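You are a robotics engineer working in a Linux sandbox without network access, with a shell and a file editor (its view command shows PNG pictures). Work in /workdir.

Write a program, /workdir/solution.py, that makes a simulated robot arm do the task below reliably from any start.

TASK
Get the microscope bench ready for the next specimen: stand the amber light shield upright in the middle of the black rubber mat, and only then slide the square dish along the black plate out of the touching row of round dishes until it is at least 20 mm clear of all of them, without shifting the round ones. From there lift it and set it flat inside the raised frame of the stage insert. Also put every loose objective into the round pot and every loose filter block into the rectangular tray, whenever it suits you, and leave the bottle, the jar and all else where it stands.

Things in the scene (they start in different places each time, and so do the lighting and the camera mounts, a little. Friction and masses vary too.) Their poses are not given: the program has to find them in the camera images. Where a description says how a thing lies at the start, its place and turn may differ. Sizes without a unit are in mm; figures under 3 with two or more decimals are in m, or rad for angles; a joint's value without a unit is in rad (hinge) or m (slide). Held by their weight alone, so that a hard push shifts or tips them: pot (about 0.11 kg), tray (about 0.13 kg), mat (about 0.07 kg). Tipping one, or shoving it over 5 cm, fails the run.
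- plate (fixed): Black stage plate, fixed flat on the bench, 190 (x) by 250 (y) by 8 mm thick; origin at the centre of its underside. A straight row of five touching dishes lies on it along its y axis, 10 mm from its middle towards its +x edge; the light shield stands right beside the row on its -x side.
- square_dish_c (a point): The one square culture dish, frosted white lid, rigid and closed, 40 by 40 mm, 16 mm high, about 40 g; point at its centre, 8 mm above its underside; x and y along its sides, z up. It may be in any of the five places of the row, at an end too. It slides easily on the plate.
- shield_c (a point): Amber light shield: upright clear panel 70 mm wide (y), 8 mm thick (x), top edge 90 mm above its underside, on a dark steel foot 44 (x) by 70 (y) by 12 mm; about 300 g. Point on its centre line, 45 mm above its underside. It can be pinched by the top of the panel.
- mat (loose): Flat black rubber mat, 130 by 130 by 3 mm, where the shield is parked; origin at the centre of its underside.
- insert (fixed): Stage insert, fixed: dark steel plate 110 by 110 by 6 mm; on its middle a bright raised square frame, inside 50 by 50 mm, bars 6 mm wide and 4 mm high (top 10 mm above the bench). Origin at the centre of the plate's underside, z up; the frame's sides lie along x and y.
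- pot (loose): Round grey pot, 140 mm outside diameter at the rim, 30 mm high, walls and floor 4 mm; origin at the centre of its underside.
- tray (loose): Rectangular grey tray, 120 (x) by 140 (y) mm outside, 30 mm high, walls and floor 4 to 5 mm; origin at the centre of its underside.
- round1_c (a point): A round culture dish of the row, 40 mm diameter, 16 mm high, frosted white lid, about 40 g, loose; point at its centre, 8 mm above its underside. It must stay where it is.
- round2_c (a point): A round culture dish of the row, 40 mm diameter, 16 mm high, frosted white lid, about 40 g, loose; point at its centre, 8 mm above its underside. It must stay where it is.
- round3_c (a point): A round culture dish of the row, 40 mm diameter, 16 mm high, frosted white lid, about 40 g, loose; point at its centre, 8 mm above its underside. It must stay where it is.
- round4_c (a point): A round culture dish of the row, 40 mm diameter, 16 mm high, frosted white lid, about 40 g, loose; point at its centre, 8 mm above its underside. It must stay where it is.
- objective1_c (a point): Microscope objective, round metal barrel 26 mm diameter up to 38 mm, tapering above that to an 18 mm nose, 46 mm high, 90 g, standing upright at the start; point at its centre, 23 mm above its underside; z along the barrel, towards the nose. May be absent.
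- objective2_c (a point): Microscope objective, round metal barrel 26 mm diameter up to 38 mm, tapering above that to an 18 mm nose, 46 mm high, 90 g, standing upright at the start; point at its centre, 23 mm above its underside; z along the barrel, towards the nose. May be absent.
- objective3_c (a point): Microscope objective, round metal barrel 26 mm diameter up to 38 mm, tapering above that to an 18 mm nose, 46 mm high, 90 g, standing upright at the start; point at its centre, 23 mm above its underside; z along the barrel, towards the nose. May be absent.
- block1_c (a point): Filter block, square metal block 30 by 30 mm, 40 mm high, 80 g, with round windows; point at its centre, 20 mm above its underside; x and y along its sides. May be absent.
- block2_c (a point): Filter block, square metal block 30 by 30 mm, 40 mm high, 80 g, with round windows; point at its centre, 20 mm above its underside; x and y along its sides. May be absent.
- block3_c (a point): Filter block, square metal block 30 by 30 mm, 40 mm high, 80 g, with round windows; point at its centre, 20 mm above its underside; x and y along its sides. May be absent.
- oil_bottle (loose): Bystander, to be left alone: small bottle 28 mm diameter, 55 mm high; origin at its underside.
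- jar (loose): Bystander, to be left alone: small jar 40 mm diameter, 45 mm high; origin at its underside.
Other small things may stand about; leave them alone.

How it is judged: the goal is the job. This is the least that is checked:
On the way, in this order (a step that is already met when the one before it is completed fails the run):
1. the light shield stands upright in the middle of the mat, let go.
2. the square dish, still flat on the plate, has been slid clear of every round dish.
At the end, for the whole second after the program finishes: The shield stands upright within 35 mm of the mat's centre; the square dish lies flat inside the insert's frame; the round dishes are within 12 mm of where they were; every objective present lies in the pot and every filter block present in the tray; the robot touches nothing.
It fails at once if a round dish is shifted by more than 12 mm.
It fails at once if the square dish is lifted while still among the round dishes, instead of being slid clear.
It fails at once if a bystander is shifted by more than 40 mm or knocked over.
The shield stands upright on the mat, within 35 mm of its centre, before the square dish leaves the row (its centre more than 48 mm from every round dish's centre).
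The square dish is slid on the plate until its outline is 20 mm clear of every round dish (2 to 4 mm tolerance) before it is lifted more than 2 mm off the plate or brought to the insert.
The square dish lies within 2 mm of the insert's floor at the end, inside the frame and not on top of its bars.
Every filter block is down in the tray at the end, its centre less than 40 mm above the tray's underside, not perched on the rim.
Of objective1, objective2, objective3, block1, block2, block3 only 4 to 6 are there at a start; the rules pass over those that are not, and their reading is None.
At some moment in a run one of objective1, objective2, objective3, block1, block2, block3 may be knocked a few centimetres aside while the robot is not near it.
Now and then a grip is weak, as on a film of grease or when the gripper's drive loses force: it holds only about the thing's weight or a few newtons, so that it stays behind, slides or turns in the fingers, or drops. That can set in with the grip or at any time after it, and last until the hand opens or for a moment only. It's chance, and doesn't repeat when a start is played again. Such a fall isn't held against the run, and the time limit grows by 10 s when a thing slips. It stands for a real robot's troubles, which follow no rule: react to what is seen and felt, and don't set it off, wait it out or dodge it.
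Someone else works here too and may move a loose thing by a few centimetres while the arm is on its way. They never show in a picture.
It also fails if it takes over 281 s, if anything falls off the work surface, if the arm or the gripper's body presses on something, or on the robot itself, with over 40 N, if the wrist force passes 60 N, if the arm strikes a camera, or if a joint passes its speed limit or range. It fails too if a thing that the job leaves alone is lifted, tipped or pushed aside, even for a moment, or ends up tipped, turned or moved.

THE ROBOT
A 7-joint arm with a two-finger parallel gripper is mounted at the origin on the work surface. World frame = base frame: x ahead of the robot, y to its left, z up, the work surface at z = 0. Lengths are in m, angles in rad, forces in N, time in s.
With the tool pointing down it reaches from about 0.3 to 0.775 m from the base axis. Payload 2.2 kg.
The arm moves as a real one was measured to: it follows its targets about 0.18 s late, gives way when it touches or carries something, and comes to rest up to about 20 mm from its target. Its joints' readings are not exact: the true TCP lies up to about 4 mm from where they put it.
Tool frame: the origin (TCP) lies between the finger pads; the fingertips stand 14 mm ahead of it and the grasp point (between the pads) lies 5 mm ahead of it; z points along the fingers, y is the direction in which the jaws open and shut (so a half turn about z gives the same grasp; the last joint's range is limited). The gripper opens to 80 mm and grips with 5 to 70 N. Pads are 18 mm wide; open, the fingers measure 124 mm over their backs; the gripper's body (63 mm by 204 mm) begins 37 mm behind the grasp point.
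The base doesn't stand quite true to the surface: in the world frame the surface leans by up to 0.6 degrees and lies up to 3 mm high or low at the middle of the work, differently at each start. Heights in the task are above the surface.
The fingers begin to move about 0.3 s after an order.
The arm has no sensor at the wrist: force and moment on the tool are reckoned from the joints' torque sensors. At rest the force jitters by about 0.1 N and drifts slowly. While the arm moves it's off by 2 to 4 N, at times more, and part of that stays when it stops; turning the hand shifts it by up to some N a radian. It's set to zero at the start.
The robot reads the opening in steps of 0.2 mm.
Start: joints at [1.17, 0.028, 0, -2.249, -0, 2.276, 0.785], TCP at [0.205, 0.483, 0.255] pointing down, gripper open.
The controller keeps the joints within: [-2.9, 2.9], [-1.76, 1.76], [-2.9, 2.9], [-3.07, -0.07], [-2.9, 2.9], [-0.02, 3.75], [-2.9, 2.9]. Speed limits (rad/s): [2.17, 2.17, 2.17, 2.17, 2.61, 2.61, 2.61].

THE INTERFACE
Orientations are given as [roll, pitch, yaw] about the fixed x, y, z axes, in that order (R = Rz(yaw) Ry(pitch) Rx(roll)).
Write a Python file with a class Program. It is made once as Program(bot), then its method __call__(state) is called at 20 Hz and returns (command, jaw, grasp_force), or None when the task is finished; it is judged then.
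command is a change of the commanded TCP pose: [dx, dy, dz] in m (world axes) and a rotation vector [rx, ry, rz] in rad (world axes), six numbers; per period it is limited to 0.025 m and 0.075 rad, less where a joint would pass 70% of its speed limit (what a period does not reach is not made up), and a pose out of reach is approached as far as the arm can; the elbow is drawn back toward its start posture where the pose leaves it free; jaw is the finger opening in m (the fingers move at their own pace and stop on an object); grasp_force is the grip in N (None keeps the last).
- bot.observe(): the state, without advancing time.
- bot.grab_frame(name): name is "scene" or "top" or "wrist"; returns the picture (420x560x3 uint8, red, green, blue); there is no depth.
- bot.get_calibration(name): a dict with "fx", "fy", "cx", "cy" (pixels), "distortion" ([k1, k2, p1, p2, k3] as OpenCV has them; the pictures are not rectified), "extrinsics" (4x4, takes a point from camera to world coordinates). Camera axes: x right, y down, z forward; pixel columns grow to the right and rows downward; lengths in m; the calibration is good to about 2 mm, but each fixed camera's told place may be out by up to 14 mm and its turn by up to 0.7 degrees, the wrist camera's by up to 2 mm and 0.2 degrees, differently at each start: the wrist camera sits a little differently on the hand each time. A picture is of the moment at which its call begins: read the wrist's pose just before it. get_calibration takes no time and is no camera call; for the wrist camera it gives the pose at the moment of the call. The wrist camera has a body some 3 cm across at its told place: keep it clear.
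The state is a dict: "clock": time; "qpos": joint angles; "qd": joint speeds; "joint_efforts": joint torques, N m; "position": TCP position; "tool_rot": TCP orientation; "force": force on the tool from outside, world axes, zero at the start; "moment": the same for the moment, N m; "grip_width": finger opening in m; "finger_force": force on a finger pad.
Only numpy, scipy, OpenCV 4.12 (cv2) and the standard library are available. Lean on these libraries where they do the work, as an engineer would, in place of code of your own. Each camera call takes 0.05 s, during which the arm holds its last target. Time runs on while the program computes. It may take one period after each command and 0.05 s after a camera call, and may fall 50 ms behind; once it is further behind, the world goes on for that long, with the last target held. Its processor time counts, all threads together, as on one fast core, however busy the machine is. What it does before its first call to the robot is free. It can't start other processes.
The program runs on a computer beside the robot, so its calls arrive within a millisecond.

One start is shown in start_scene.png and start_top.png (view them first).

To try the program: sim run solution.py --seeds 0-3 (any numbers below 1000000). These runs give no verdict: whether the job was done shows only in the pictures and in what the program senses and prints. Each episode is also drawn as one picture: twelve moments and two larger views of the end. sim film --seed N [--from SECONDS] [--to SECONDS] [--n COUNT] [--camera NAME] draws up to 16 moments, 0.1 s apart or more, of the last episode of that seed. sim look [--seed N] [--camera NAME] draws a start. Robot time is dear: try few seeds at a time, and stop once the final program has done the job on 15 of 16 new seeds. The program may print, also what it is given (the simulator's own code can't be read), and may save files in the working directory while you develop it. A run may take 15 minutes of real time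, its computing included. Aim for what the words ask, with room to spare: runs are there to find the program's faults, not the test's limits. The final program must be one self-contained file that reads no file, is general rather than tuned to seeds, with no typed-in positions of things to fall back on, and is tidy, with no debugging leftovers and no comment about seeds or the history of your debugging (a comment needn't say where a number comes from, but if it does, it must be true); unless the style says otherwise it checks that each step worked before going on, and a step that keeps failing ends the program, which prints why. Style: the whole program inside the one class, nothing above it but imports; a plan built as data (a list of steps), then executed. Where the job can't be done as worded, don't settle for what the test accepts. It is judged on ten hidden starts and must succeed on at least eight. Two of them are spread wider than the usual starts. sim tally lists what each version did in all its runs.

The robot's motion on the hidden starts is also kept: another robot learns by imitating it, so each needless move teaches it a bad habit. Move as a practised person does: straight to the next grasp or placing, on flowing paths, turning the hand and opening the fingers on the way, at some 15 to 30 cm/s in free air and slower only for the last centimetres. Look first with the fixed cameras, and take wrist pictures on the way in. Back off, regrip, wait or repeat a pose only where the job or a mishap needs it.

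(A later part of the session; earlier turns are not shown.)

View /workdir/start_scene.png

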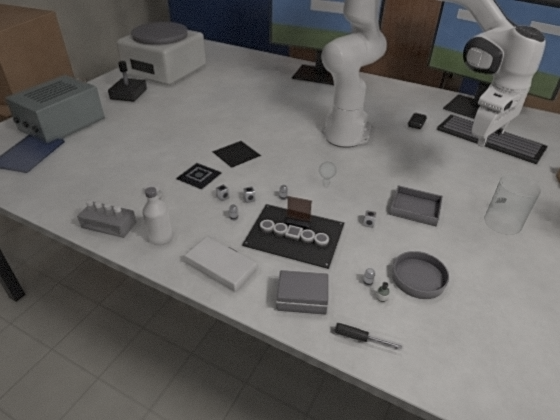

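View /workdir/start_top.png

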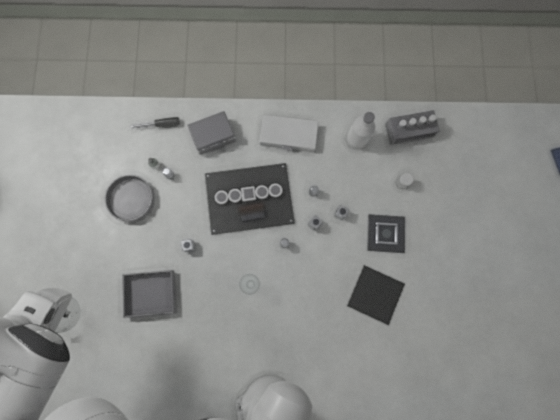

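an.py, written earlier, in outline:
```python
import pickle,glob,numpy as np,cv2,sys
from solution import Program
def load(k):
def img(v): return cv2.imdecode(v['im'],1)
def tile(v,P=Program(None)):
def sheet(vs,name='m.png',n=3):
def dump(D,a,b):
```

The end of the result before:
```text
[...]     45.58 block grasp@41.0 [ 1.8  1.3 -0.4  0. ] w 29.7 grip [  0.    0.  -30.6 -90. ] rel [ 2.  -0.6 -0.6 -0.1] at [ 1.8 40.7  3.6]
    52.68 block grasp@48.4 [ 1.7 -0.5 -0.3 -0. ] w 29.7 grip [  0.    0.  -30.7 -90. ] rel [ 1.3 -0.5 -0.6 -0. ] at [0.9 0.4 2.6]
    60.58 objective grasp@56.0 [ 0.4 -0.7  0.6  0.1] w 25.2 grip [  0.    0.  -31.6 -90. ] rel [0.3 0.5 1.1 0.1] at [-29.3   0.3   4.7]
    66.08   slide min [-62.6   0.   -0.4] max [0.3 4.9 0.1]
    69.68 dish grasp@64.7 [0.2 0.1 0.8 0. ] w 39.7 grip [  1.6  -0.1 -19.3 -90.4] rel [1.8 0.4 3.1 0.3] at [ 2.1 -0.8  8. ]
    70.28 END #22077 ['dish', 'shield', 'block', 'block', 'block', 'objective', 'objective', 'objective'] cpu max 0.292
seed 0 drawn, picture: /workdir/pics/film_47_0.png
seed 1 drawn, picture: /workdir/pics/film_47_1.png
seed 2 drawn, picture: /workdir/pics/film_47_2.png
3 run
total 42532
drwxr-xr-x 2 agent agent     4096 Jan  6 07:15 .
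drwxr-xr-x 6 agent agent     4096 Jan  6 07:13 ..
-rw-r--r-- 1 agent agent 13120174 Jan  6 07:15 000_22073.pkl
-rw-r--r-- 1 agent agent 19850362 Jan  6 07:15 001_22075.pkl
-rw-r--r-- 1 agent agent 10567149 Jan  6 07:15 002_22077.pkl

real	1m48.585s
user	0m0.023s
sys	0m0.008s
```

```bash
cd /workdir; python3 -c "
from an import *
D=load(0);dump(D,4.5,7.2);fits(D,0,15)
print();dump(D,15,23)
D=load(2);dump(D,29.3,31.5);dump(D,35.8,37)
"
```

```bash
cd /workdir; python3 -c "
from an import *
D=load(0);V=[v for v in D['V'] if v['fits'] and v['fits'][0][0]=='tray'];fits(D,only=['tray'])
E=load(1);fits(E,15,22);W=[v for v in E['V'] if 16<v['st']['clock']<20 and v['name']=='wrist']
sheet(V[0:18:2]+W[:6:2])
"
```

View /workdir/m.png

```text
4.52 pick [584.2 148.8 107.1] aim [583.9 149.7  97.7  77. ] e [-0.4  1.   4.7  4.3 -7.9  0.3] F [-2.2 -0.2  0.4] w 36.1 ff 0.0 jaw 36 cpu 0
4.57 pick [584.  148.6 100.8] aim [583.9 149.7  94.5  77. ] e [-0.1  1.2  6.4  4.9 -7.9  0.2] F [-1.9  0.   0.1] w 36.1 ff 0.0 jaw 36 cpu 1
4.62 pick [583.8 148.9  95.6] aim [583.9 149.7  91.7  77. ] e [ 0.1  0.9  7.3  4.8 -7.1 -0.4] F [-3.2  0.3  0.2] w 36.1 ff 0.0 jaw 36 cpu 0
4.67 pick [583.6 149.3  91.7] aim [583.9 149.7  89.2  77. ] e [ 0.3  0.4  7.5  4.2 -6.1 -1. ] F [-3.3  0.4 -0.4] w 36.1 ff 0.0 jaw 36 cpu 0
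4.72 pick [583.6 149.8  88.9] aim [583.9 149.7  87.2  77. ] e [ 0.3 -0.   6.9  3.1 -5.  -1.5] F [-2.9  0.6  0.8] w 36.1 ff 0.0 jaw 36 cpu 0
4.77 pick [583.6 150.1  87. ] aim [583.9 149.7  85.5  77. ] e [ 0.3 -0.4  5.8  1.8 -3.9 -1.5] F [-3.   0.3  0.2] w 36.1 ff 0.0 jaw 36 cpu 0
4.82 pick [583.8 150.3  85.6] aim [583.9 149.7  84.1  77. ] e [ 0.1 -0.5  4.6  0.3 -2.7 -1.2] F [-3.1  0.3  0.3] w 36.1 ff 0.0 jaw 36 cpu 0
4.87 pick [584.  150.3  84.6] aim [583.9 149.7  83.   77. ] e [-0.1 -0.6  3.4 -1.2 -1.5 -0.7] F [-3.2  0.   0.4] w 36.1 ff 0.0 jaw 0.0 cpu 0
4.92 pick [584.3 150.2  83.8] aim [583.9 149.7  82.2  77. ] e [-0.4 -0.5  2.3 -2.6 -0.4 -0. ] F [-3.   0.5  0.4] w 36.1 ff 0.0 jaw 0.0 cpu 0
4.97 pick [584.4 150.1  83.2] aim [583.9 149.7  81.7  77. ] e [-0.5 -0.4  1.5 -3.6  0.3  0.6] F [-3.3  0.6  0. ] w 36.1 ff 0.0 jaw 0.0 cpu 0
5.02 pick [584.5 150.   82.7] aim [583.9 149.7  81.3  77. ] e [-0.6 -0.3  0.8 -4.2  0.8  1. ] F [-3.5  0.5 -0.1] w 36.1 ff 0.0 jaw 0.0 cpu 0
5.07 pick [584.5 150.1  82.3] aim [583.9 149.7  81.1  77. ] e [-0.6 -0.3  0.3 -4.3  0.9  1. ] F [-3.2  0.3  0.2] w 36.1 ff 0.0 jaw 0.0 cpu 0
5.12 pick [584.4 150.3  82.1] aim [583.9 149.7  81.   77. ] e [-0.5 -0.6 -0.2 -4.4  0.7  0.6] F [-3.4  0.2  0.1] w 36.1 ff 0.0 jaw 0.0 cpu 0
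5.17 pick [584.3 150.7  82. ] aim [583.9 149.7  80.9  77. ] e [-0.4 -1.  -0.5 -4.7  0.5 -0. ] F [-3.5 -0.3  0.3] w 36.1 ff 0.0 jaw 0.0 cpu 0
5.22 pick [584.1 151.2  82. ] aim [583.9 149.7  80.9  77. ] e [-0.2 -1.4 -0.8 -5.1  0.4 -0.6] F [-3.5 -0.4  0.4] w 33.8 ff 0.0 jaw 0.0 cpu 0
5.27 pick [584.  151.5  81.9] aim [583.9 149.7  80.9  77. ] e [-0.1 -1.8 -0.9 -5.2  0.3 -1.6] F [-3.3 -0.4  0.4] w 29.7 ff 0.0 jaw 0.0 cpu 0
5.32 pick [584.  151.6  81.9] aim [583.9 149.7  80.8  77. ] e [-0.1 -1.8 -1.  -4.9  0.2 -2.9] F [-3.3 -0.3 -0.1] w 25.2 ff 0.0 jaw 0.0 cpu 0
5.37 pick [584.  151.4  81.8] aim [583.9 149.7  80.8  77. ] e [-0.1 -1.7 -1.  -4.3  0.1 -4.2] F [-3.4 -0.   0.2] w 20.2 ff 0.0 jaw 0.0 cpu 0
5.42 pick [584.1 151.   81.8] aim [583.9 149.7  80.8  77. ] e [-0.2 -1.2 -0.9 -3.7  0.1 -5.2] F [-3.4  0.   0.1] w 15.4 ff 0.0 jaw 0.0 cpu 0
5.47 pick [584.2 150.5  81.7] aim [583.9 149.7  81.7  77. ] e [-0.2 -1.2 -0.9 -3.7  0.1 -5.2] F [-4.5  0.2  0.8] w 10.4 ff 0.5 jaw 0.0 cpu 0
5.52 pick [584.3 150.1  81.6] aim [583.9 149.7  81.6  77. ] e [-0.2 -1.2 -0.9 -3.7  0.1 -5.2] F [-4.7  0.6  2.2] w 7.7 ff 50.0 jaw 0.0 cpu 0
5.57 pick [584.3 150.1  81.6] aim [583.9 149.7  81.6  77. ] e [-0.2 -1.2 -0.9 -3.7  0.1 -5.2] F [-4.4  0.1  2.5] w 7.7 ff 50.0 jaw 0.0 cpu 0
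5.62 pick [584.4 150.1  81.6] aim [583.9 149.7  81.6  77. ] e [-0.2 -1.2 -0.9 -3.7  0.1 -5.2] F [-4.8  0.2  3.1] w 7.7 ff 50.0 jaw 0.0 cpu 0
5.67 plac [584.4 150.1  81.6] aim [583.9 149.7  83.6  77. ] e [-0.5 -0.3  0.  -4.1 -0.2 -8. ] F [-4.7 -0.   3. ] w 7.7 ff 50.0 jaw 0.0 cpu 2
5.72 plac [584.5 150.1  81.6] aim [583.9 149.7  87.6  77. ] e [-0.6 -0.3  0.  -4.2 -0.3 -8.9] F [-4.  -0.   1.2] w 7.9 ff 15.8 jaw 0.0 cpu 1
5.77 plac [584.4 150.1  81.5] aim [583.9 149.7  93.6  77. ] e [-0.5 -0.3  0.1 -4.1 -0.4 -9.3] F [-3.7  0.2  0.3] w 7.9 ff 8.4 jaw 0.0 cpu 0
5.82 plac [584.6 150.1  81.7] aim [583.9 149.7  99.6  77. ] e [-0.7 -0.3  1.1 -3.   0.2 -9.4] F [-3.9  0.3 -1.5] w 7.9 ff 7.8 jaw 0.0 cpu 1
5.87 plac [584.9 150.1  82.5] aim [583.9 149.7 104.8  77. ] e [-1.  -0.4  3.5 -1.5  1.7 -9.6] F [-3.8  0.3 -2.2] w 7.9 ff 7.7 jaw 0.0 cpu 2
5.92 plac [585.5 150.3  84.6] aim [582.4 151.  109.8  77.5] e [-1.6 -0.5  6.6 -0.4  4.1 -9.4] F [-3.5 -0.8 -3.3] w 7.9 ff 7.7 jaw 0.0 cpu 0
5.97 plac [586.  150.5  88.2] aim [579.3 153.6 114.5  78.3] e [-2.1 -0.8  9.   0.2  5.2 -8.8] F [-3.2 -0.8 -3.5] w 7.9 ff 7.7 jaw 0.0 cpu 1
6.02 plac [586.2 150.9  93.4] aim [574.8 157.4 118.8  79.3] e [-2.3 -1.1  9.3  0.3  5.1 -9.5] F [-3.2  0.3 -4.1] w 7.9 ff 7.7 jaw 0.0 cpu 2
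6.07 plac [586.3 151.8  99.9] aim [568.8 162.4 122.4  80. ] e [ -3.4  -1.2   7.8   0.9   4.7 -11.4] F [-2.2  0.2 -3.9] w 7.9 ff 7.7 jaw 0.0 cpu 0
6.12 plac [586.3 153.8 107.3] aim [561.5 168.5 125.1  80.6] e [-5.7 -1.2  5.3  1.3  5.3 -8.8] F [-1.6  0.2 -4.4] w 7.9 ff 7.7 jaw 0.0 cpu 2
6.17 plac [585.3 157.1 114.7] aim [553.  175.6 126.4  81.1] e [-8.7 -1.2  2.4  0.5  6.6 -3.4] F [-0.   0.1 -2.7] w 7.5 ff 7.6 jaw 0.0 cpu 1
6.22 plac [582.6 161.7 121. ] aim [545.9 181.7 128.8  81.1] e [-11.4  -1.3  -0.   -3.5   8.    2. ] F [ 0.5 -1.5 -1.7] w 2.7 ff 0.0 jaw 80 cpu 0
6.27 plac [577.7 167.3 125.9] aim [540.  186.6 132.2  81.1] e [-13.3  -1.2  -1.9  -7.7   9.6   4.5] F [ 0.  -1.1 -1.9] w 0.9 ff 0.0 jaw 80 cpu 1
6.32 plac [570.2 173.6 129.2] aim [535.5 190.4 136.5  81.1] e [-13.8  -0.8  -3.3  -9.1   7.3   5.3] F [-0.7  0.3 -0.4] w 0.5 ff 0.0 jaw 80 cpu 0
6.37 plac [561.3 180.3 131.4] aim [532.4 193.  141.8  81.1] e [-12.6  -1.   -3.6  -7.8   3.4   4.1] F [-0.3  0.3 -0.9] w 0.5 ff 0.0 jaw 80 cpu 0
6.42 plac [552.5 187.1 133.4] aim [530.7 194.4 147.6  81.1] e [-10.1  -2.4  -2.6  -5.3  -0.    1.6] F [-2.3 -0.1 -0.8] w 0.5 ff 0.0 jaw 80 cpu 0
6.47 plac [544.6 193.3 135.7] aim [530.6 194.5 153.4  81.1] e [-7.3 -4.4 -0.9 -3.7 -2.1 -0.2] F [-3.   1.1 -0.9] w 0.5 ff 0.0 jaw 80 cpu 0
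6.52 plac [538.5 198.  138.8] aim [530.6 194.5 158.5  81.1] e [-4.8 -6.1  0.9 -3.3 -2.5 -1.6] F [-3.2  1.3 -1.3] w 0.5 ff 0.0 jaw 80 cpu 0
6.57 plac [534.5 200.6 143. ] aim [532.2 193.4 163.3  81.1] e [-3.1 -6.7  2.3 -3.1 -2.6 -2.4] F [-3.8  1.7 -2.3] w 2.7 ff 0.0 jaw 80 cpu 1
6.62 plac [532.6 200.7 148.4] aim [535.6 191.3 167.8  81.1] e [-2.  -6.2  2.7 -2.8 -2.9 -3. ] F [-3.6  1.7 -1.9] w 6.6 ff 0.0 jaw 80 cpu 1
6.67 plac [532.4 199.2 154.6] aim [540.5 188.2 171.6  81.1] e [-1.8 -4.7  1.9 -2.5 -2.9 -2.3] F [-3.8  2.6 -2.1] w 11.3 ff 0.0 jaw 80 cpu 0
6.72 plac [533.4 196.7 161.4] aim [546.7 184.4 174.   81.1] e [-1.8 -2.8  0.  -2.1 -0.2 -0.8] F [-3.1  3.3 -2.1] w 16.1 ff 0.0 jaw 80 cpu 0
6.77 plac [535.  193.3 168. ] aim [553.  180.4 174.9  81.1] e [-0.7 -1.1 -2.  -2.2  3.5  3. ] F [-4.3  2.4 -2.2] w 21.1 ff 0.0 jaw 80 cpu 0
6.82 plac [537.1 189.4 173.8] aim [558.6 176.9 175.5  81.1] e [ 1.5  0.1 -3.7 -3.6  5.7  9.9] F [-5.2  2.6 -1.4] w 26.1 ff 0.0 jaw 80 cpu 0
6.87 plac [539.7 184.7 177.7] aim [563.5 173.8 175.8  81.1] e [ 4.5  1.2 -4.7 -3.8  4.9 15.8] F [-5.4  3.8 -1.1] w 31.1 ff 0.0 jaw 80 cpu 0
6.92 plac [543.2 179.5 179.9] aim [567.7 171.1 176.   81.1] e [ 7.3  2.5 -5.3 -3.1  3.  18.6] F [-4.7  3.4 -0.1] w 36.1 ff 0.0 jaw 80 cpu 1
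6.97 plac [547.3 174.1 180.9] aim [571.3 168.8 176.1  81.1] e [ 9.   4.2 -5.7 -2.2  1.5 18.7] F [-5.1  2.1 -0.2] w 41.1 ff 0.0 jaw 80 cpu 0
7.02 plac [552.2 169.2 181.3] aim [574.3 167.  176.2  81.1] e [ 9.3  5.8 -5.6 -1.6  1.4 17.9] F [-4.8  1.5 -1.3] w 46.1 ff 0.0 jaw 80 cpu 0
7.07 plac [557.4 165.1 181. ] aim [576.7 165.4 176.2  81.1] e [ 8.6  7.1 -5.  -1.   1.9 17.4] F [-4.9  1.3 -0.9] w 51.1 ff 0.0 jaw 80 cpu 0
7.12 pick [562.3 162.1 180.1] aim [579.1 163.1 174.4  80.7] e [ 7.5  7.6 -4.  -0.3  2.1 17.4] F [-4.5  1.9 -0.1] w 56.1 ff 0.0 jaw 36 cpu 528
2.83 z166 mat 0.99 [388.6 313.7   2.6 -23.2] view 1.00 0.009 None
2.83 z166 block 0.63 [567.6 278.4   2.4 -13.7] view 1.00 0.03 None
3.13 z164 shield 0.00 [577.5 155.5   9.9 -11.4] view 0.49 0.06 None
3.13 z164 round 0.90 [639.1 156.5  10.1 -14.3] view 0.93 0.009 None
3.42 z162 dish 0.89 [628.2 118.8  10.  -15.3] view 0.95 0.035 None
3.42 z162 shield 0.61 [585.2 147.6   9.5 -12.6] view 0.66 0.06 None
3.42 z162 plate 0.92 [607.2  83.5   3.7 -15.5] view 0.59 0.009 None
3.42 z162 objective 0.66 [416.  154.9   2.7   0. ] view 1.00 0.03 None
3.70 z163 shield 0.68 [583.9 149.8  10.7 -12.5] view 0.77 0.06 None
4.01 z164 shield 0.71 [583.9 149.7  10.8 -13. ] view 1.00 0.06 None
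7.12 z180 shield 0.70 [586.1 149.8  10.6  -9.9] view 1.00 0.1 None
7.75 z173 shield 0.72 [586.1 149.4  10.8 -10.2] view 1.00 0.06 None
7.75 z173 round 0.95 [595.8   2.9  11.7 -14.3] view 0.94 0.009 None
7.75 z173 round 0.95 [606.8  42.1  11.7 -14.3] view 1.00 0.009 None
8.05 z167 shield 0.69 [586.  149.7  11.1 -10.3] view 1.00 0.06 None
8.05 z167 round 0.95 [617.5  81.7  11.6 -14.3] view 1.00 0.009 None
8.05 z167 round 0.91 [639.  159.6  11.1 -14.3] view 1.00 0.009 None
8.36 z138 shield 0.68 [586.2 150.5  11.5 -10.3] view 1.00 0.06 None
8.36 z138 dish 0.89 [628.6 121.8  11.3 -15.6] view 1.00 0.009 None
8.67 z139 shield 0.73 [585.7 150.6  11.5 -10.4] view 1.00 0.06 None
11.32 z121 mat 0.89 [388.7 315.5   2.8 -23.2] view 0.54 0.06 [  0.    0.  -70.8 -90. ]
11.32 z121 block 0.70 [566.8 281.2   3.8 -11.5] view 0.95 0.03 [  0.    0.  -70.8 -90. ]
11.62 z127 mat 0.99 [387.9 314.6   3.  -23. ] view 0.75 0.06 [  0.7   0.1 -74.9 -90.5]
11.62 z127 block 0.69 [515.1 332.3   3.1  47.4] view 1.00 0.03 [  0.7   0.1 -74.9 -90.5]
11.92 z128 mat 0.99 [387.3 314.1   3.2 -23. ] view 0.79 0.06 [  0.6  -0.4 -74.9 -90.4]
12.22 z107 mat 0.99 [386.9 314.5   3.5 -23. ] view 0.77 0.06 [  0.7  -0.9 -74.2 -89.7]
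12.52 z102 mat 0.99 [386.7 314.5   3.6 -23. ] view 0.75 0.06 [  0.8  -0.9 -73.9 -89.8]
14.72 z125 shield 0.72 [387.5 313.4   6.4  -8.4] view 0.90 0.02 None

15.02 pick [393.3 307.5 162.6] aim [395.7 267.9 160.1  76.1] e [ -3.4  -7.5  -1.8  -3.4   3.2 -10.4] F [-3.   3.4 -0.9] w 22.0 ff 0.0 jaw 54 cpu 38
15.12 pick [397.2 289.  163.1] aim [400.2 242.7 154.9  75.4] e [-4.3 -5.9 -1.   0.7  0.3 -5.7] F [-3.6  1.8  0.2] w 24.1 ff 0.0 jaw 54 cpu 0
15.17 pick [399.3 278.7 162.9] aim [402.2 231.4 153.2  75.2] e [-4.5 -6.3 -2.1  3.3 -1.7 -0.4] F [-4.2  0.7 -0.1] w 28.1 ff 0.0 jaw 54 cpu 0
15.22 pick [401.2 268.7 162.4] aim [404.1 220.9 152.   75.1] e [-4.2 -8.3 -3.9  5.1 -3.   3.1] F [-2.9  2.1  1.1] w 32.9 ff 0.0 jaw 54 cpu 0
15.27 pick [403.2 257.  160.7] aim [405.8 211.3 151.1  75.1] e [-3.9 -9.3 -4.8  4.5 -3.   2.7] F [-2.9  2.7  0.7] w 37.7 ff 0.0 jaw 54 cpu 0
15.32 pick [405.3 243.1 157.8] aim [407.4 202.3 150.   75. ] e [-3.9 -7.2 -3.9  3.4 -3.   1.7] F [-1.9  1.8  0.3] w 42.7 ff 0.0 jaw 54 cpu 36
15.42 pick [408.9 213.  150.7] aim [410.1 186.3 142.2  75. ] e [-3.8  2.2  0.8  3.7 -4.7  5. ] F [-2.8 -0.  -1.5] w 51.8 ff 0.0 jaw 54 cpu 1
15.47 pick [410.  200.6 148. ] aim [411.3 179.8 137.   75. ] e [-3.2  5.3  2.5  4.8 -6.2  8.7] F [-2.9 -0.1 -1.9] w 53.1 ff 0.0 jaw 54 cpu 1
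15.52 pick [410.4 191.6 146. ] aim [412.3 174.1 131.6  75. ] e [-2.2  5.9  1.6  5.5 -7.3 11.1] F [-3.  -0.7 -0.4] w 53.8 ff 0.0 jaw 54 cpu 1
15.57 pick [410.3 185.2 143.8] aim [413.1 169.2 126.4  75. ] e [-0.7  4.3 -0.   5.3 -7.2 10.4] F [-1.1  0.1 -0.7] w 53.8 ff 0.0 jaw 54 cpu 1
15.62 pick [409.5 179.9 140.8] aim [414.1 165.2 121.2  75. ] e [ 1.4  2.5 -1.7  3.  -6.   7.7] F [-0.1  1.   0.6] w 54.0 ff 0.0 jaw 54 cpu 28
15.72 pick [407.3 169.4 132.3] aim [415.6 159.3 111.5  75. ] e [ 5.5  1.8 -3.8 -3.  -1.8  2.8] F [0.4 2.3 0.2] w 54.0 ff 0.0 jaw 54 cpu 0
15.77 pick [406.4 164.4 127.5] aim [416.1 157.2 107.3  75. ] e [ 7.3  2.4 -4.2 -3.7 -1.5  2.1] F [-0.7  1.7 -0.8] w 54.0 ff 0.0 jaw 54 cpu 1
15.82 pick [406.3 160.3 122.9] aim [416.5 155.7 103.5  75. ] e [ 8.3  3.1 -4.6 -3.3 -1.3  2.2] F [-2.3  1.6 -0.9] w 54.0 ff 0.0 jaw 54 cpu 0
15.87 pick [407.5 157.3 118.6] aim [416.7 154.7 100.1  75. ] e [ 7.8  3.2 -5.1 -3.1  0.9  2.9] F [-2.2  2.1  0.4] w 54.0 ff 0.0 jaw 54 cpu 0
15.92 pick [409.  155.  113.9] aim [416.8 154.7  97.1  75. ] e [ 6.9  3.  -5.  -4.   4.3  2.8] F [-2.4  2.6  0. ] w 54.0 ff 0.0 jaw 54 cpu 26
16.02 pick [409.9 152.2 104.2] aim [416.9 154.7  92.7  75. ] e [ 6.7  2.9 -2.8 -3.9  6.8  0.8] F [-2.   2.2  0.2] w 54.0 ff 0.0 jaw 54 cpu 2
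16.07 pick [409.5 151.5  99.8] aim [416.9 154.7  91.5  75. ] e [ 7.3  3.2 -1.5 -2.5  5.5 -0.3] F [-1.9  1.9 -0. ] w 54.0 ff 0.0 jaw 54 cpu 0
16.12 pick [409.  151.2  96.1] aim [416.9 154.7  90.9  75. ] e [ 7.8  3.4 -0.4 -0.6  3.6 -1.3] F [-2.5  1.9  0. ] w 54.0 ff 0.0 jaw 54 cpu 0
16.17 pick [408.8 151.5  93.4] aim [416.9 154.7  90.5  75. ] e [ 8.1  3.1  0.2  1.   1.8 -2.5] F [-2.4  1.7 -0.5] w 54.0 ff 0.0 jaw 54 cpu 0
16.22 pick [409.2 152.3  91.6] aim [417.1 154.7  90.   75. ] e [ 7.7  2.4  0.5  1.7  1.  -3.8] F [-2.3  1.4  0.4] w 54.0 ff 0.0 jaw 54 cpu 24
16.32 pick [409.9 153.8  89.2] aim [417.3 154.7  89.   75. ] e [ 7.   0.9  1.5  2.8 -2.  -5.5] F [-3.1  1.1  0.9] w 54.0 ff 0.0 jaw 54 cpu 0
16.37 pick [410.3 154.3  88.5] aim [417.3 154.7  88.6  75. ] e [ 6.7  0.4  1.6  3.  -2.7 -6. ] F [-3.7  0.8  0.9] w 54.0 ff 0.0 jaw 54 cpu 0
16.42 pick [410.7 154.6  88.1] aim [417.3 154.7  88.3  75. ] e [ 6.5  0.1  1.6  3.2 -3.  -6. ] F [-3.6  1.   0.4] w 54.0 ff 0.0 jaw 54 cpu 2
16.47 pick [411.1 154.6  87.8] aim [417.3 154.7  88.   75. ] e [ 6.1  0.1  1.3  3.1 -3.1 -5.5] F [-3.3  0.9  0.5] w 54.0 ff 0.0 jaw 54 cpu 0
16.52 pick [411.7 154.5  87.8] aim [417.3 154.7  85.7  75. ] e [ 5.6  0.2  1.   2.9 -2.8 -4.7] F [-3.3  1.   0.1] w 54.0 ff 0.0 jaw 54 cpu 27
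16.62 pick [413.5 154.4  88. ] aim [417.  155.   75.1  75. ] e [ 3.9  0.2  0.1  1.9 -1.2 -2.9] F [-3.5  1.4 -0.3] w 54.0 ff 0.0 jaw 54 cpu 0
16.67 pick [414.3 154.5  88.1] aim [416.9 155.1  69.6  75. ] e [ 3.   0.2 -1.5  1.3 -0.3 -2.1] F [-3.8  1.7 -0.5] w 54.0 ff 0.0 jaw 54 cpu 0
16.72 pick [415.2 154.9  87.8] aim [416.9 155.2  64.6  75. ] e [ 2.  -0.1 -5.3 -0.2  2.2 -0.8] F [-3.8  1.7  0.1] w 54.0 ff 0.0 jaw 54 cpu 0
16.77 pick [416.  155.6  85.7] aim [416.9 155.2  60.   75. ] e [ 1.1 -0.6 -8.5 -3.   6.6  1.1] F [-3.1  1.5  0.6] w 54.0 ff 0.0 jaw 54 cpu 0
16.82 pick [416.1 156.1  81.4] aim [416.9 155.2  55.9  75. ] e [ 0.8 -1.  -9.6 -5.1  9.9  2.2] F [-2.3  1.2  0.3] w 54.0 ff 0.0 jaw 54 cpu 0
16.87 pick [415.8 156.3  75.2] aim [416.9 155.2  52.1  75. ] e [ 1.1 -1.2 -8.6 -5.4 10.7  2.4] F [-1.5  1.1  1.6] w 54.0 ff 0.0 jaw 54 cpu 1
16.92 pick [415.2 156.1  68. ] aim [416.8 155.2  48.8  75. ] e [ 1.6 -1.  -6.1 -3.8  8.6  1.9] F [-0.9  0.1  0.5] w 54.0 ff 0.0 jaw 54 cpu 1
16.97 pick [414.8 155.8  60.6] aim [416.8 155.2  45.9  75. ] e [ 2.  -0.5 -3.  -1.2  5.1  1.6] F [-2.2 -0.6 -0.5] w 54.0 ff 0.0 jaw 54 cpu 0
17.02 pick [414.9 155.4  54. ] aim [416.8 155.2  43.4  75. ] e [ 2.  -0.2 -0.3  1.3  1.7  1.7] F [-2.  -0.5  0.1] w 54.0 ff 0.0 jaw 54 cpu 0
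17.07 pick [415.5 155.2  48.6] aim [416.8 155.2  41.2  75. ] e [ 1.4  0.   1.6  2.7 -0.4  1.9] F [-1.7  0.6  1. ] w 54.0 ff 0.0 jaw 54 cpu 0
17.12 pick [416.3 155.2  44.4] aim [416.8 155.2  39.5  75. ] e [ 0.5  0.1  2.7  3.2 -1.3  2. ] F [-1.7  0.6  1.2] w 54.0 ff 0.0 jaw 54 cpu 0
17.17 pick [417.2 155.2  41.3] aim [416.8 155.2  38.   75. ] e [-0.4 -0.   3.1  3.1 -1.6  1.9] F [-2.1  0.5  0.8] w 54.0 ff 0.0 jaw 54 cpu 0
17.22 pick [417.9 155.3  39. ] aim [416.8 155.2  36.9  75. ] e [-1.1 -0.1  3.1  2.9 -1.8  1.6] F [-2.2  0.7  0.7] w 54.0 ff 0.0 jaw 54 cpu 0
< truncated lines 122-194 >
...-1.8 -5.4 -2.6] F [0.2 1.  0.4] w 25.2 ff 30.0 jaw 0.0 cpu 34
21.12 plac [ 335.6 -360.6   77.6] aim [ 333.3 -360.6   59.9   60. ] e [-2.7 -0.2 -1.3 -2.  -1.3 -2.8] F [-0.1  0.1  0.1] w 25.2 ff 30.0 jaw 0.0 cpu 0
21.17 plac [ 334.9 -360.3   72. ] aim [ 333.3 -360.6   56.3   60. ] e [-1.9 -0.5 -1.8 -2.9 -2.4 -3.2] F [-0.1  0.5  0.5] w 25.2 ff 30.0 jaw 0.0 cpu 0
21.22 plac [ 334.4 -360.    66.7] aim [ 333.4 -360.6   53.    60. ] e [-1.3 -0.7 -1.2 -3.3 -4.3 -3.2] F [0.2 0.7 1.4] w 25.2 ff 30.0 jaw 0.0 cpu 1
21.27 plac [ 334.2 -359.8   61.5] aim [ 333.4 -360.6   50.    60. ] e [-1.  -0.8 -0.  -2.6 -5.6 -2.8] F [0.2 0.5 1.1] w 25.2 ff 30.0 jaw 0.0 cpu 0
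21.32 plac [ 334.4 -359.8   56.4] aim [ 333.4 -360.6   47.2   60. ] e [-1.  -0.8  1.3 -1.4 -5.5 -2.3] F [-1.1  2.1  0.4] w 25.2 ff 30.0 jaw 0.0 cpu 0
21.37 plac [ 334.5 -359.7   51.7] aim [ 333.4 -360.6   44.7   60. ] e [-1.2 -0.8  2.6 -0.5 -5.  -2.1] F [-0.5  1.4  1.5] w 25.2 ff 30.0 jaw 0.0 cpu 1
21.42 plac [ 334.5 -359.7   47.7] aim [ 333.4 -360.6   42.4   60. ] e [-1.1 -0.8  3.5 -0.2 -4.9 -2.1] F [0.7 1.6 1. ] w 25.2 ff 30.0 jaw 0.0 cpu 0
21.47 plac [ 334.3 -359.8   44.3] aim [ 333.4 -360.6   40.4   60. ] e [-0.9 -0.7  4.  -0.5 -5.2 -1.9] F [-0.2  2.  -0.5] w 25.2 ff 30.0 jaw 0.0 cpu 0
21.52 plac [ 334.  -360.    41.7] aim [ 333.4 -360.6   38.6   60. ] e [-0.7 -0.5  4.  -1.  -5.2 -1.1] F [ 0.3  2.3 -0.8] w 25.2 ff 30.0 jaw 0.0 cpu 0
21.57 plac [ 333.8 -360.4   39.7] aim [ 333.4 -360.6   37.    60. ] e [-0.4 -0.2  3.6 -1.2 -4.5 -0.1] F [ 0.4  2.  -1.3] w 25.2 ff 30.0 jaw 0.0 cpu 0
21.62 plac [ 333.7 -360.7   38.2] aim [ 333.4 -360.6   35.7   60. ] e [-0.3  0.2  3.  -1.2 -3.2  0.8] F [ 0.5  1.7 -1. ] w 25.2 ff 30.0 jaw 0.0 cpu 0
21.67 plac [ 333.6 -361.    37. ] aim [ 333.4 -360.6   34.6   60. ] e [-0.2  0.4  2.3 -1.3 -1.6  1.7] F [ 0.7  1.9 -1.6] w 25.2 ff 30.0 jaw 0.0 cpu 1
21.72 plac [ 333.5 -361.1   36. ] aim [ 333.4 -360.6   33.7   60. ] e [-0.2  0.5  1.6 -1.6 -0.3  2.5] F [ 0.6  1.7 -1.3] w 25.2 ff 30.0 jaw 0.0 cpu 1
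21.77 rele [ 333.5 -361.    35.2] aim [ 333.4 -360.6   35.2   60. ] e [-0.2  0.5  1.6 -1.6 -0.3  2.5] F [0.  4.8 9.7] w 25.2 ff 30.0 jaw 40 cpu 0
21.82 rele [ 333.9 -361.2   35.3] aim [ 333.4 -360.6   35.3   60. ] e [-0.2  0.5  1.6 -1.6 -0.3  2.5] F [0.5 2.7 2. ] w 25.2 ff 30.0 jaw 40 cpu 0
21.87 rele [ 334.  -361.3   35.2] aim [ 333.4 -360.6   35.2   60. ] e [-0.2  0.5  1.6 -1.6 -0.3  2.5] F [-0.2  2.9  3.3] w 25.2 ff 30.0 jaw 40 cpu 0
21.92 rele [ 334.2 -361.4   35.2] aim [ 333.4 -360.6   35.2   60. ] e [-0.2  0.5  1.6 -1.6 -0.3  2.5] F [-0.3  2.8  3.8] w 25.2 ff 30.0 jaw 40 cpu 0
21.97 rele [ 334.3 -361.5   35.2] aim [ 333.4 -360.6   35.2   60. ] e [-0.2  0.5  1.6 -1.6 -0.3  2.5] F [-0.6  3.1  3.7] w 25.2 ff 30.0 jaw 40 cpu 0
22.02 rele [ 334.4 -361.6   35.2] aim [ 333.4 -360.6   35.2   60. ] e [-0.2  0.5  1.6 -1.6 -0.3  2.5] F [-0.6  3.   3.9] w 25.2 ff 30.0 jaw 40 cpu 0
22.07 rele [ 334.6 -361.7   35.2] aim [ 333.4 -360.6   35.2   60. ] e [-0.2  0.5  1.6 -1.6 -0.3  2.5] F [-0.6  3.   4.3] w 25.2 ff 30.0 jaw 40 cpu 0
22.12 rele [ 334.7 -361.7   35.2] aim [ 333.4 -360.6   35.2   60. ] e [-0.2  0.5  1.6 -1.6 -0.3  2.5] F [ 0.3  2.3 -0.2] w 27.5 ff 0.0 jaw 40 cpu 0
22.17 rele [ 334.8 -361.4   34.9] aim [ 333.4 -360.6   34.9   60. ] e [-0.2  0.5  1.6 -1.6 -0.3  2.5] F [ 0.3  2.  -0.2] w 31.3 ff 0.0 jaw 40 cpu 0
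22.22 rele [ 334.8 -361.1   34.6] aim [ 333.5 -360.6   36.9   60. ] e [-1.5  0.5  0.3 -5.3 10.2  4.7] F [ 0.3  2.2 -0.4] w 36.1 ff 0.0 jaw 40 cpu 0
22.27 rele [ 334.9 -360.9   34.3] aim [ 333.7 -360.7   40.9   60. ] e [-1.5  0.4  0.6 -5.9 10.3  2.9] F [ 0.1  2.2 -0.4] w 38.6 ff 0.0 jaw 40 cpu 0
22.32 rele [ 334.9 -360.9   34.2] aim [ 334.1 -360.8   46.8   60. ] e [-1.5  0.3  0.7 -5.8  9.8 -0. ] F [-0.2  2.3 -0.6] w 39.5 ff 0.0 jaw 40 cpu 0
22.37 rele [ 334.8 -361.1   34.3] aim [ 334.4 -360.9   54.8   60. ] e [-1.4  0.5  1.7 -3.7  7.2 -8. ] F [ 0.   2.6 -0.5] w 39.7 ff 0.0 jaw 40 cpu 1
22.42 rele [ 335.2 -361.3   35.1] aim [ 334.6 -361.    64.8   60. ] e [ -1.6   0.7   4.2  -1.3   5.8 -13. ] F [ 0.1  2.7 -1.7] w 40.0 ff 0.0 jaw 40 cpu 0
22.47 rele [ 336.  -361.6   37.2] aim [ 334.7 -361.    73.8   60. ] e [ -2.    0.8   7.3   0.2   5.1 -15.5] F [ 0.1  2.7 -2.8] w 40.0 ff 0.0 jaw 40 cpu 0
22.52 rele [ 336.7 -362.1   41.3] aim [ 334.8 -361.1   82.    60. ] e [ -2.5   1.2  10.3  -0.    3.9 -15.1] F [ 0.4  3.  -3.8] w 40.0 ff 0.0 jaw 40 cpu 0
22.57 rele [ 337.5 -362.9   48.2] aim [ 334.8 -361.1   89.4   60. ] e [ -3.    1.9  12.6  -1.1   1.6 -14.5] F [ 0.8  0.9 -4. ] w 40.0 ff 0.0 jaw 40 cpu 0
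22.62 rele [ 338.4 -364.1   57.7] aim [ 334.8 -361.1   96.    60. ] e [ -3.8   3.1  12.5  -1.8  -0.2 -13.9] F [-0.2  1.  -3.7] w 40.0 ff 0.0 jaw 40 cpu 0
22.67 pick [ 339.6 -365.6   68.9] aim [ 336.7 -360.3  102.6   60. ] e [ -4.9   4.5   9.9  -1.7  -0.2 -13.3] F [ 0.4 -0.3 -3.6] w 40.0 ff 0.0 jaw 40 cpu 22
22.77 pick [ 341.7 -367.9   91.7] aim [ 345.9 -356.4  116.    60. ] e [-6.9  6.8  1.7  0.1  4.9 -9.9] F [ 1.   0.8 -0.9] w 40.0 ff 0.0 jaw 40 cpu 0
22.82 pick [ 341.9 -368.1  100.8] aim [ 353.3 -353.3  122.3   60. ] e [-6.   7.5 -0.8  1.   8.7 -8. ] F [ 0.9  1.6 -0.5] w 40.0 ff 0.0 jaw 40 cpu 0
22.87 pick [ 342.  -367.2  107.8] aim [ 362.4 -349.4  128.2   60. ] e [-2.6  8.1 -1.1  1.4 10.6 -6.2] F [-0.8  1.2 -1. ] w 40.0 ff 0.0 jaw 40 cpu 0
22.92 pick [ 343.5 -365.1  113.4] aim [ 373.2 -344.9  133.3   60. ] e [ 0.5  7.9 -0.1  1.3  8.8 -4.4] F [-2.   0.1 -1.5] w 40.0 ff 0.0 jaw 40 cpu 1
22.97 pick [ 347.7 -361.5  119. ] aim [ 385.1 -339.9  137.2   60. ] e [ 2.6  7.   0.7  1.7  5.9 -2.3] F [-2.  -2.3 -1.3] w 40.0 ff 0.0 jaw 40 cpu 1
29.32 pick [460.  129.8  35.1] aim [460.6 129.3  33.5  90. ] e [ 0.6 -0.5  4.6  3.8 -3.8  0.6] F [-0.8 -1.3  0.2] w 54.0 ff 0.0 jaw 54 cpu 0
29.37 pick [461.  129.7  33. ] aim [460.6 129.3  32.3  90. ] e [-0.4 -0.4  4.5  3.4 -3.5  1.1] F [-1.  -0.7  0.8] w 54.0 ff 0.0 jaw 0.0 cpu 0
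29.42 pick [461.7 129.6  31.7] aim [460.6 129.3  31.5  90. ] e [-1.1 -0.3  3.9  2.9 -3.   1.3] F [-1.2 -1.   1.1] w 54.0 ff 0.0 jaw 0.0 cpu 0
29.47 pick [462.  129.5  30.7] aim [460.6 129.3  30.9  90. ] e [-1.4 -0.2  3.3  2.6 -3.2  1.3] F [-0.9 -1.   1.8] w 54.0 ff 0.0 jaw 0.0 cpu 0
29.52 pick [461.7 129.3  29.9] aim [460.6 129.3  30.5  90. ] e [-1.1  0.1  2.9  2.6 -4.5  1.3] F [-1.4 -1.2  1.6] w 54.0 ff 0.0 jaw 0.0 cpu 0
29.57 pick [461.3 129.2  29.3] aim [460.6 129.3  30.3  90. ] e [-0.7  0.2  2.6  2.5 -5.7  1.1] F [-1.3 -1.   1.3] w 54.0 ff 0.0 jaw 0.0 cpu 0
29.62 pick [461.4 129.3  29.1] aim [460.6 129.3  30.2  90. ] e [-0.8  0.   2.   2.1 -4.9  0.8] F [-1.2 -1.   1.2] w 54.0 ff 0.0 jaw 0.0 cpu 0
29.67 pick [461.9 129.6  29.4] aim [460.6 129.3  30.1  90. ] e [-1.4 -0.3  1.3  1.1 -2.3  0.5] F [-1.2 -1.2  1.2] w 54.0 ff 0.0 jaw 0.0 cpu 0
29.72 pick [462.4 130.   29.6] aim [460.6 129.3  30.   90. ] e [-1.9 -0.7  0.8  0.2  0.5  0.1] F [-1.2 -1.3  1. ] w 51.8 ff 0.0 jaw 0.0 cpu 0
29.77 pick [462.7 130.3  29.8] aim [460.6 129.3  30.   90. ] e [-2.1 -1.   0.4 -0.3  1.9 -0.2] F [-1.6 -1.5  1. ] w 47.9 ff 0.0 jaw 0.0 cpu 1
29.82 pick [462.7 130.5  29.8] aim [460.6 129.3  30.   90. ] e [-2.1 -1.1  0.3 -0.4  2.  -0.5] F [-1.6 -1.6  0.9] w 43.1 ff 0.0 jaw 0.0 cpu 0
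29.87 pick [462.7 130.5  29.8] aim [460.6 129.3  30.   90. ] e [-2.1 -1.2  0.3 -0.5  2.  -0.5] F [-1.6 -1.7  0.9] w 38.4 ff 0.0 jaw 0.0 cpu 1
29.92 pick [462.7 130.5  29.8] aim [460.6 129.3  30.   90. ] e [-2.1 -1.1  0.2 -0.5  2.  -0.4] F [-1.6 -1.7  0.8] w 33.4 ff 0.0 jaw 0.0 cpu 0
29.97 pick [462.7 130.4  29.8] aim [460.6 129.3  29.8  90. ] e [-2.1 -1.1  0.2 -0.5  2.  -0.4] F [-2.2 -1.8  1.1] w 28.4 ff 0.0 jaw 0.0 cpu 0
30.02 pick [462.7 130.3  29.8] aim [460.6 129.3  29.8  90. ] e [-2.1 -1.1  0.2 -0.5  2.  -0.4] F [-1.9 -1.7  1.3] w 25.2 ff 30.0 jaw 0.0 cpu 0
30.07 pick [462.7 130.3  29.8] aim [460.6 129.3  29.8  90. ] e [-2.1 -1.1  0.2 -0.5  2.  -0.4] F [-1.6 -1.6  1.2] w 25.2 ff 30.0 jaw 0.0 cpu 0
30.12 pick [462.7 130.3  29.8] aim [460.6 129.3  29.8  90. ] e [-2.1 -1.1  0.2 -0.5  2.  -0.4] F [-1.6 -1.6  1.2] w 25.2 ff 30.0 jaw 0.0 cpu 0
30.17 plac [462.7 130.3  29.8] aim [459.8 130.7  31.1  90. ] e [-2.1 -0.9  0.  -0.9  1.9  0.3] F [-1.6 -1.6  1.3] w 25.2 ff 30.0 jaw 0.0 cpu 7
30.22 plac [462.7 130.3  29.8] aim [458.4 133.4  33.6  90. ] e [-2.1 -0.9  0.  -1.1  1.8  0.4] F [-1.5 -1.6  1.1] w 25.7 ff 9.4 jaw 0.0 cpu 4
30.27 plac [462.7 130.3  29.8] aim [456.1 137.5  37.4  90. ] e [-2.1 -1.   0.  -1.2  1.8  0.4] F [-1.5 -1.9  0.9] w 25.9 ff 3.1 jaw 0.0 cpu 1
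30.32 plac [462.6 130.7  29.8] aim [453.1 142.9  42.4  90. ] e [-2.5 -0.6  0.8 -1.5  1.7 -0.3] F [-1.3 -2.2  0.9] w 25.9 ff 2.7 jaw 0.0 cpu 1
30.37 plac [462.3 131.9  29.9] aim [449.4 149.8  48.6  90. ] e [-3.4  0.4  2.7 -2.3  1.7 -2.3] F [-0.8 -2.7  0.5] w 25.7 ff 2.7 jaw 0.0 cpu 2
30.42 plac [461.9 134.1  30.5] aim [444.9 158.   56.1  90. ] e [-4.9  1.8  5.3 -3.2  1.8 -6.5] F [-0.5 -3.3 -0.2] w 25.7 ff 2.6 jaw 0.0 cpu 3
30.47 plac [460.7 137.7  32.3] aim [439.7 167.4  64.4  90. ] e [ -6.4   3.1   8.   -3.7   1.  -11.3] F [-0.3 -4.2 -1.6] w 25.7 ff 2.6 jaw 0.0 cpu 4
30.52 plac [458.6 143.3  35.8] aim [434.2 177.6  71.2  90. ] e [ -7.7   3.7  10.3  -3.9  -0.8 -12.8] F [ 0.7 -3.7 -2.7] w 25.7 ff 2.6 jaw 0.0 cpu 1
30.57 plac [455.3 151.4  41.5] aim [428.4 188.   77.6  90. ] e [ -8.7   3.3  11.6  -4.1  -3.1 -11.5] F [ 1.2 -3.8 -3.3] w 25.7 ff 2.6 jaw 0.0 cpu 2
30.62 plac [451.  162.1  49.3] aim [423.6 196.8  84.7  90. ] e [-9.2  1.5 11.7 -5.  -4.9 -9. ] F [-0.2 -3.2 -1.6] w 20.4 ff 0.0 jaw 80 cpu 1
30.67 plac [445.6 175.   58.7] aim [419.9 204.   92.3  90. ] e [-9.3 -1.5  9.8 -6.9 -5.3 -7.4] F [ 1.6 -2.3 -1.7] w 10.4 ff 0.0 jaw 80 cpu 0
30.72 plac [439.2 188.7  68.5] aim [417.2 209.5 100.2  90. ] e [-8.5 -4.8  6.5 -8.7 -4.4 -7.5] F [ 1.4 -1.  -1.5] w 3.6 ff 0.0 jaw 80 cpu 0
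30.77 plac [432.2 201.6  78.3] aim [415.5 213.3 108.4  90. ] e [-6.6 -8.3  3.6 -9.9 -3.4 -9. ] F [ 1.6  0.6 -0.8] w 1.4 ff 0.0 jaw 80 cpu 1
30.82 plac [425.3 212.2  87.4] aim [414.9 215.4 116.7  90. ] e [ -4.  -11.1   1.8 -10.   -2.7 -10.4] F [ 1.3  0.7 -1.3] w 0.5 ff 0.0 jaw 80 cpu 0
30.87 plac [419.5 219.6  96. ] aim [415.3 215.8 125.1  90. ] e [ -1.3 -12.4   1.   -9.2  -2.6 -10.7] F [ 0.   0.4 -1. ] w 0.5 ff 0.0 jaw 80 cpu 0
30.92 plac [415.5 223.7 104.2] aim [416.7 214.4 133.3  90. ] e [  0.7 -12.    0.9  -7.7  -3.   -9.9] F [-0.  -0.3 -1.3] w 0.5 ff 0.0 jaw 80 cpu 0
30.97 plac [413.5 224.8 112.3] aim [419.1 211.4 141.2  90. ] e [  1.6 -10.3   1.   -6.1  -3.5  -8.1] F [-0.8 -0.2 -1. ] w 2.7 ff 0.0 jaw 80 cpu 0
31.02 plac [413.5 223.9 120.8] aim [422.4 206.7 148.3  90. ] e [ 1.6 -8.3  1.  -4.7 -3.7 -6.1] F [-0.4 -1.  -1.6] w 6.6 ff 0.0 jaw 80 cpu 0
31.07 plac [414.8 221.6 129.5] aim [426.4 200.7 154.2  90. ] e [ 1.4 -6.7  0.6 -3.1 -2.8 -4. ] F [ 0.9  1.  -1.3] w 11.3 ff 0.0 jaw 80 cpu 1
31.12 plac [416.7 218.2 138.1] aim [430.6 194.1 158.2  90. ] e [ 1.5 -5.6 -0.1 -1.6 -0.8  0.3] F [-0.1  0.3 -1.4] w 16.1 ff 0.0 jaw 80 cpu 0
31.17 plac [419.3 213.7 146.7] aim [434.3 188.3 161.4  90. ] e [ 1.7 -5.1 -1.2 -1.7  2.6  7. ] F [-0.8  0.4 -1.6] w 21.1 ff 0.0 jaw 80 cpu 0
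31.22 plac [422.6 207.9 154.6] aim [437.6 183.1 164.   90. ] e [ 2.2 -4.8 -2.7 -3.   6.  14.3] F [-0.5  1.  -1.2] w 26.1 ff 0.0 jaw 80 cpu 0
31.27 plac [426.4 200.5 161.2] aim [440.5 178.6 166.   90. ] e [ 2.5 -3.7 -4.7 -4.   8.8 18.9] F [-0.1  2.3 -0.7] w 31.1 ff 0.0 jaw 80 cpu 0
31.32 plac [430.3 192.1 166.3] aim [442.9 174.8 167.5  90. ] e [ 2.5 -1.5 -6.1 -4.3 10.2 20.6] F [0.5 1.1 0.4] w 36.1 ff 0.0 jaw 80 cpu 0
31.37 plac [434.2 183.8 169.7] aim [445.  171.5 168.5  90. ] e [ 2.1  1.4 -6.7 -4.1 10.4 20.9] F [ 1.2  0.9 -0.7] w 41.1 ff 0.0 jaw 80 cpu 1
31.42 pick [437.6 176.2 171.4] aim [446.9 167.7 167.6  90.2] e [ 1.7  4.2 -6.2 -3.4  9.7 21.1] F [0.7 1.7 0.8] w 46.1 ff 0.0 jaw 54 cpu 292
35.83 plac [359.1 303.9  88.2] aim [364.2 308.8  86.6  90. ] e [ 4.4  4.6 -0.2  3.8 -3.6  2.9] F [ 1.9  0.4 -0.6] w 25.0 ff 30.0 jaw 0.0 cpu 2
35.88 plac [360.  304.7  86.8] aim [364.2 308.8  84.2  90. ] e [ 3.9  3.9  0.7  4.3 -4.6  3. ] F [ 1.7 -0.6 -0.9] w 25.0 ff 30.0 jaw 0.0 cpu 2
35.93 plac [361.3 305.8  86.4] aim [364.2 308.9  79.9  90. ] e [ 2.8  3.   0.6  3.6 -4.   3. ] F [ 2.1 -0.6 -0.9] w 25.0 ff 30.0 jaw 0.0 cpu 24
36.03 plac [363.5 307.7  86.4] aim [364.1 309.2  67.7  90. ] e [ 0.8  1.1 -1.2  1.  -1.3  3.1] F [ 1.4  0.1 -0.8] w 25.0 ff 30.0 jaw 0.0 cpu 2
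36.08 plac [364.  308.2  85.8] aim [364.1 309.2  63.6  90. ] e [ 0.2  0.7 -4.2 -0.1 -0.3  3.1] F [ 1.  -0.1 -0.7] w 25.0 ff 30.0 jaw 0.0 cpu 2
36.13 plac [364.3 308.4  84.1] aim [364.1 309.3  59.8  90. ] e [-0.   0.6 -7.9 -1.2  0.6  3.1] F [0.5 0.4 0.7] w 25.0 ff 30.0 jaw 0.0 cpu 0
36.18 plac [364.3 308.4  80.5] aim [364.1 309.3  56.3  90. ] e [ -0.1   0.7 -10.3  -2.6   2.    2.5] F [0.5 0.6 1.2] w 25.0 ff 30.0 jaw 0.0 cpu 0
36.23 plac [364.  308.2  74.8] aim [364.1 309.3  53.   90. ] e [ 0.1  1.  -9.5 -3.4  2.9  1.6] F [1.  0.4 0.8] w 25.0 ff 30.0 jaw 0.0 cpu 0
36.28 plac [363.7 307.9  67.8] aim [364.1 309.3  50.   90. ] e [ 0.4  1.4 -6.5 -3.4  2.6  0.9] F [0.3 1.  0.6] w 25.0 ff 30.0 jaw 0.0 cpu 0
36.33 plac [363.3 307.6  60.6] aim [364.1 309.3  47.3  90. ] e [ 0.8  1.6 -2.9 -2.3  0.9  0.5] F [ 0.2  0.4 -0.5] w 25.0 ff 30.0 jaw 0.0 cpu 0
36.38 plac [363.1 307.6  53.9] aim [364.1 309.3  44.8  90. ] e [ 1.   1.7  0.4 -0.6 -1.7  0.3] F [-2.  -0.1 -0.8] w 25.0 ff 30.0 jaw 0.0 cpu 0
36.43 plac [363.1 307.9  48.5] aim [364.1 309.3  42.5  90. ] e [ 1.   1.4  2.7  0.9 -4.   0.1] F [-2.5 -0.3 -0.4] w 25.0 ff 30.0 jaw 0.0 cpu 0
36.48 rele [363.8 308.6  46. ] aim [364.1 309.3  46.   90. ] e [ 1.   1.4  2.7  0.9 -4.   0.1] F [-3.4 -2.1  9.7] w 25.0 ff 30.0 jaw 40 cpu 0
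36.53 rele [365.  309.7  46.5] aim [364.1 309.3  46.5  90. ] e [ 1.   1.4  2.7  0.9 -4.   0.1] F [-1.5 -0.8  0.4] w 25.0 ff 30.0 jaw 40 cpu 0
36.58 rele [365.6 310.4  46.1] aim [364.1 309.3  46.1  90. ] e [ 1.   1.4  2.7  0.9 -4.   0.1] F [-3.9 -4.2 10.9] w 25.0 ff 30.0 jaw 40 cpu 0
36.63 rele [366.2 310.8  46.2] aim [364.1 309.3  46.2  90. ] e [ 1.   1.4  2.7  0.9 -4.   0.1] F [-2.5 -2.3  2.9] w 25.0 ff 30.0 jaw 40 cpu 0
36.68 rele [366.5 311.   46.1] aim [364.1 309.3  46.1  90. ] e [ 1.   1.4  2.7  0.9 -4.   0.1] F [-2.8 -2.3  3.8] w 25.0 ff 30.0 jaw 40 cpu 0
36.73 rele [366.5 311.1  46.1] aim [364.1 309.3  46.1  90. ] e [ 1.   1.4  2.7  0.9 -4.   0.1] F [-2.5 -2.4  3.8] w 25.0 ff 30.0 jaw 40 cpu 0
36.78 rele [366.5 311.1  46.2] aim [364.1 309.3  46.2  90. ] e [ 1.   1.4  2.7  0.9 -4.   0.1] F [-2.6 -2.4  3.8] w 25.0 ff 30.0 jaw 40 cpu 0
36.83 rele [366.5 311.1  46.1] aim [364.1 309.3  46.1  90. ] e [ 1.   1.4  2.7  0.9 -4.   0.1] F [-1.7 -1.6  0.8] w 27.2 ff 0.0 jaw 40 cpu 0
36.88 rele [366.4 311.   45.4] aim [364.1 309.3  45.4  90. ] e [ 1.   1.4  2.7  0.9 -4.   0.1] F [-1.4 -1.5  0.8] w 31.1 ff 0.0 jaw 40 cpu 0
36.93 rele [366.3 311.   44.5] aim [364.3 309.4  47.4  90. ] e [-2.2 -1.7  0.9 -1.6  2.9 -1.7] F [-1.  -1.4  0.9] w 35.9 ff 0.0 jaw 40 cpu 0
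36.98 rele [366.2 310.9  43.6] aim [364.6 309.7  51.4  90. ] e [-2.1 -1.6  1.9 -1.1  2.5 -1.8] F [-0.9 -1.3  1.2] w 38.6 ff 0.0 jaw 40 cpu 0
```

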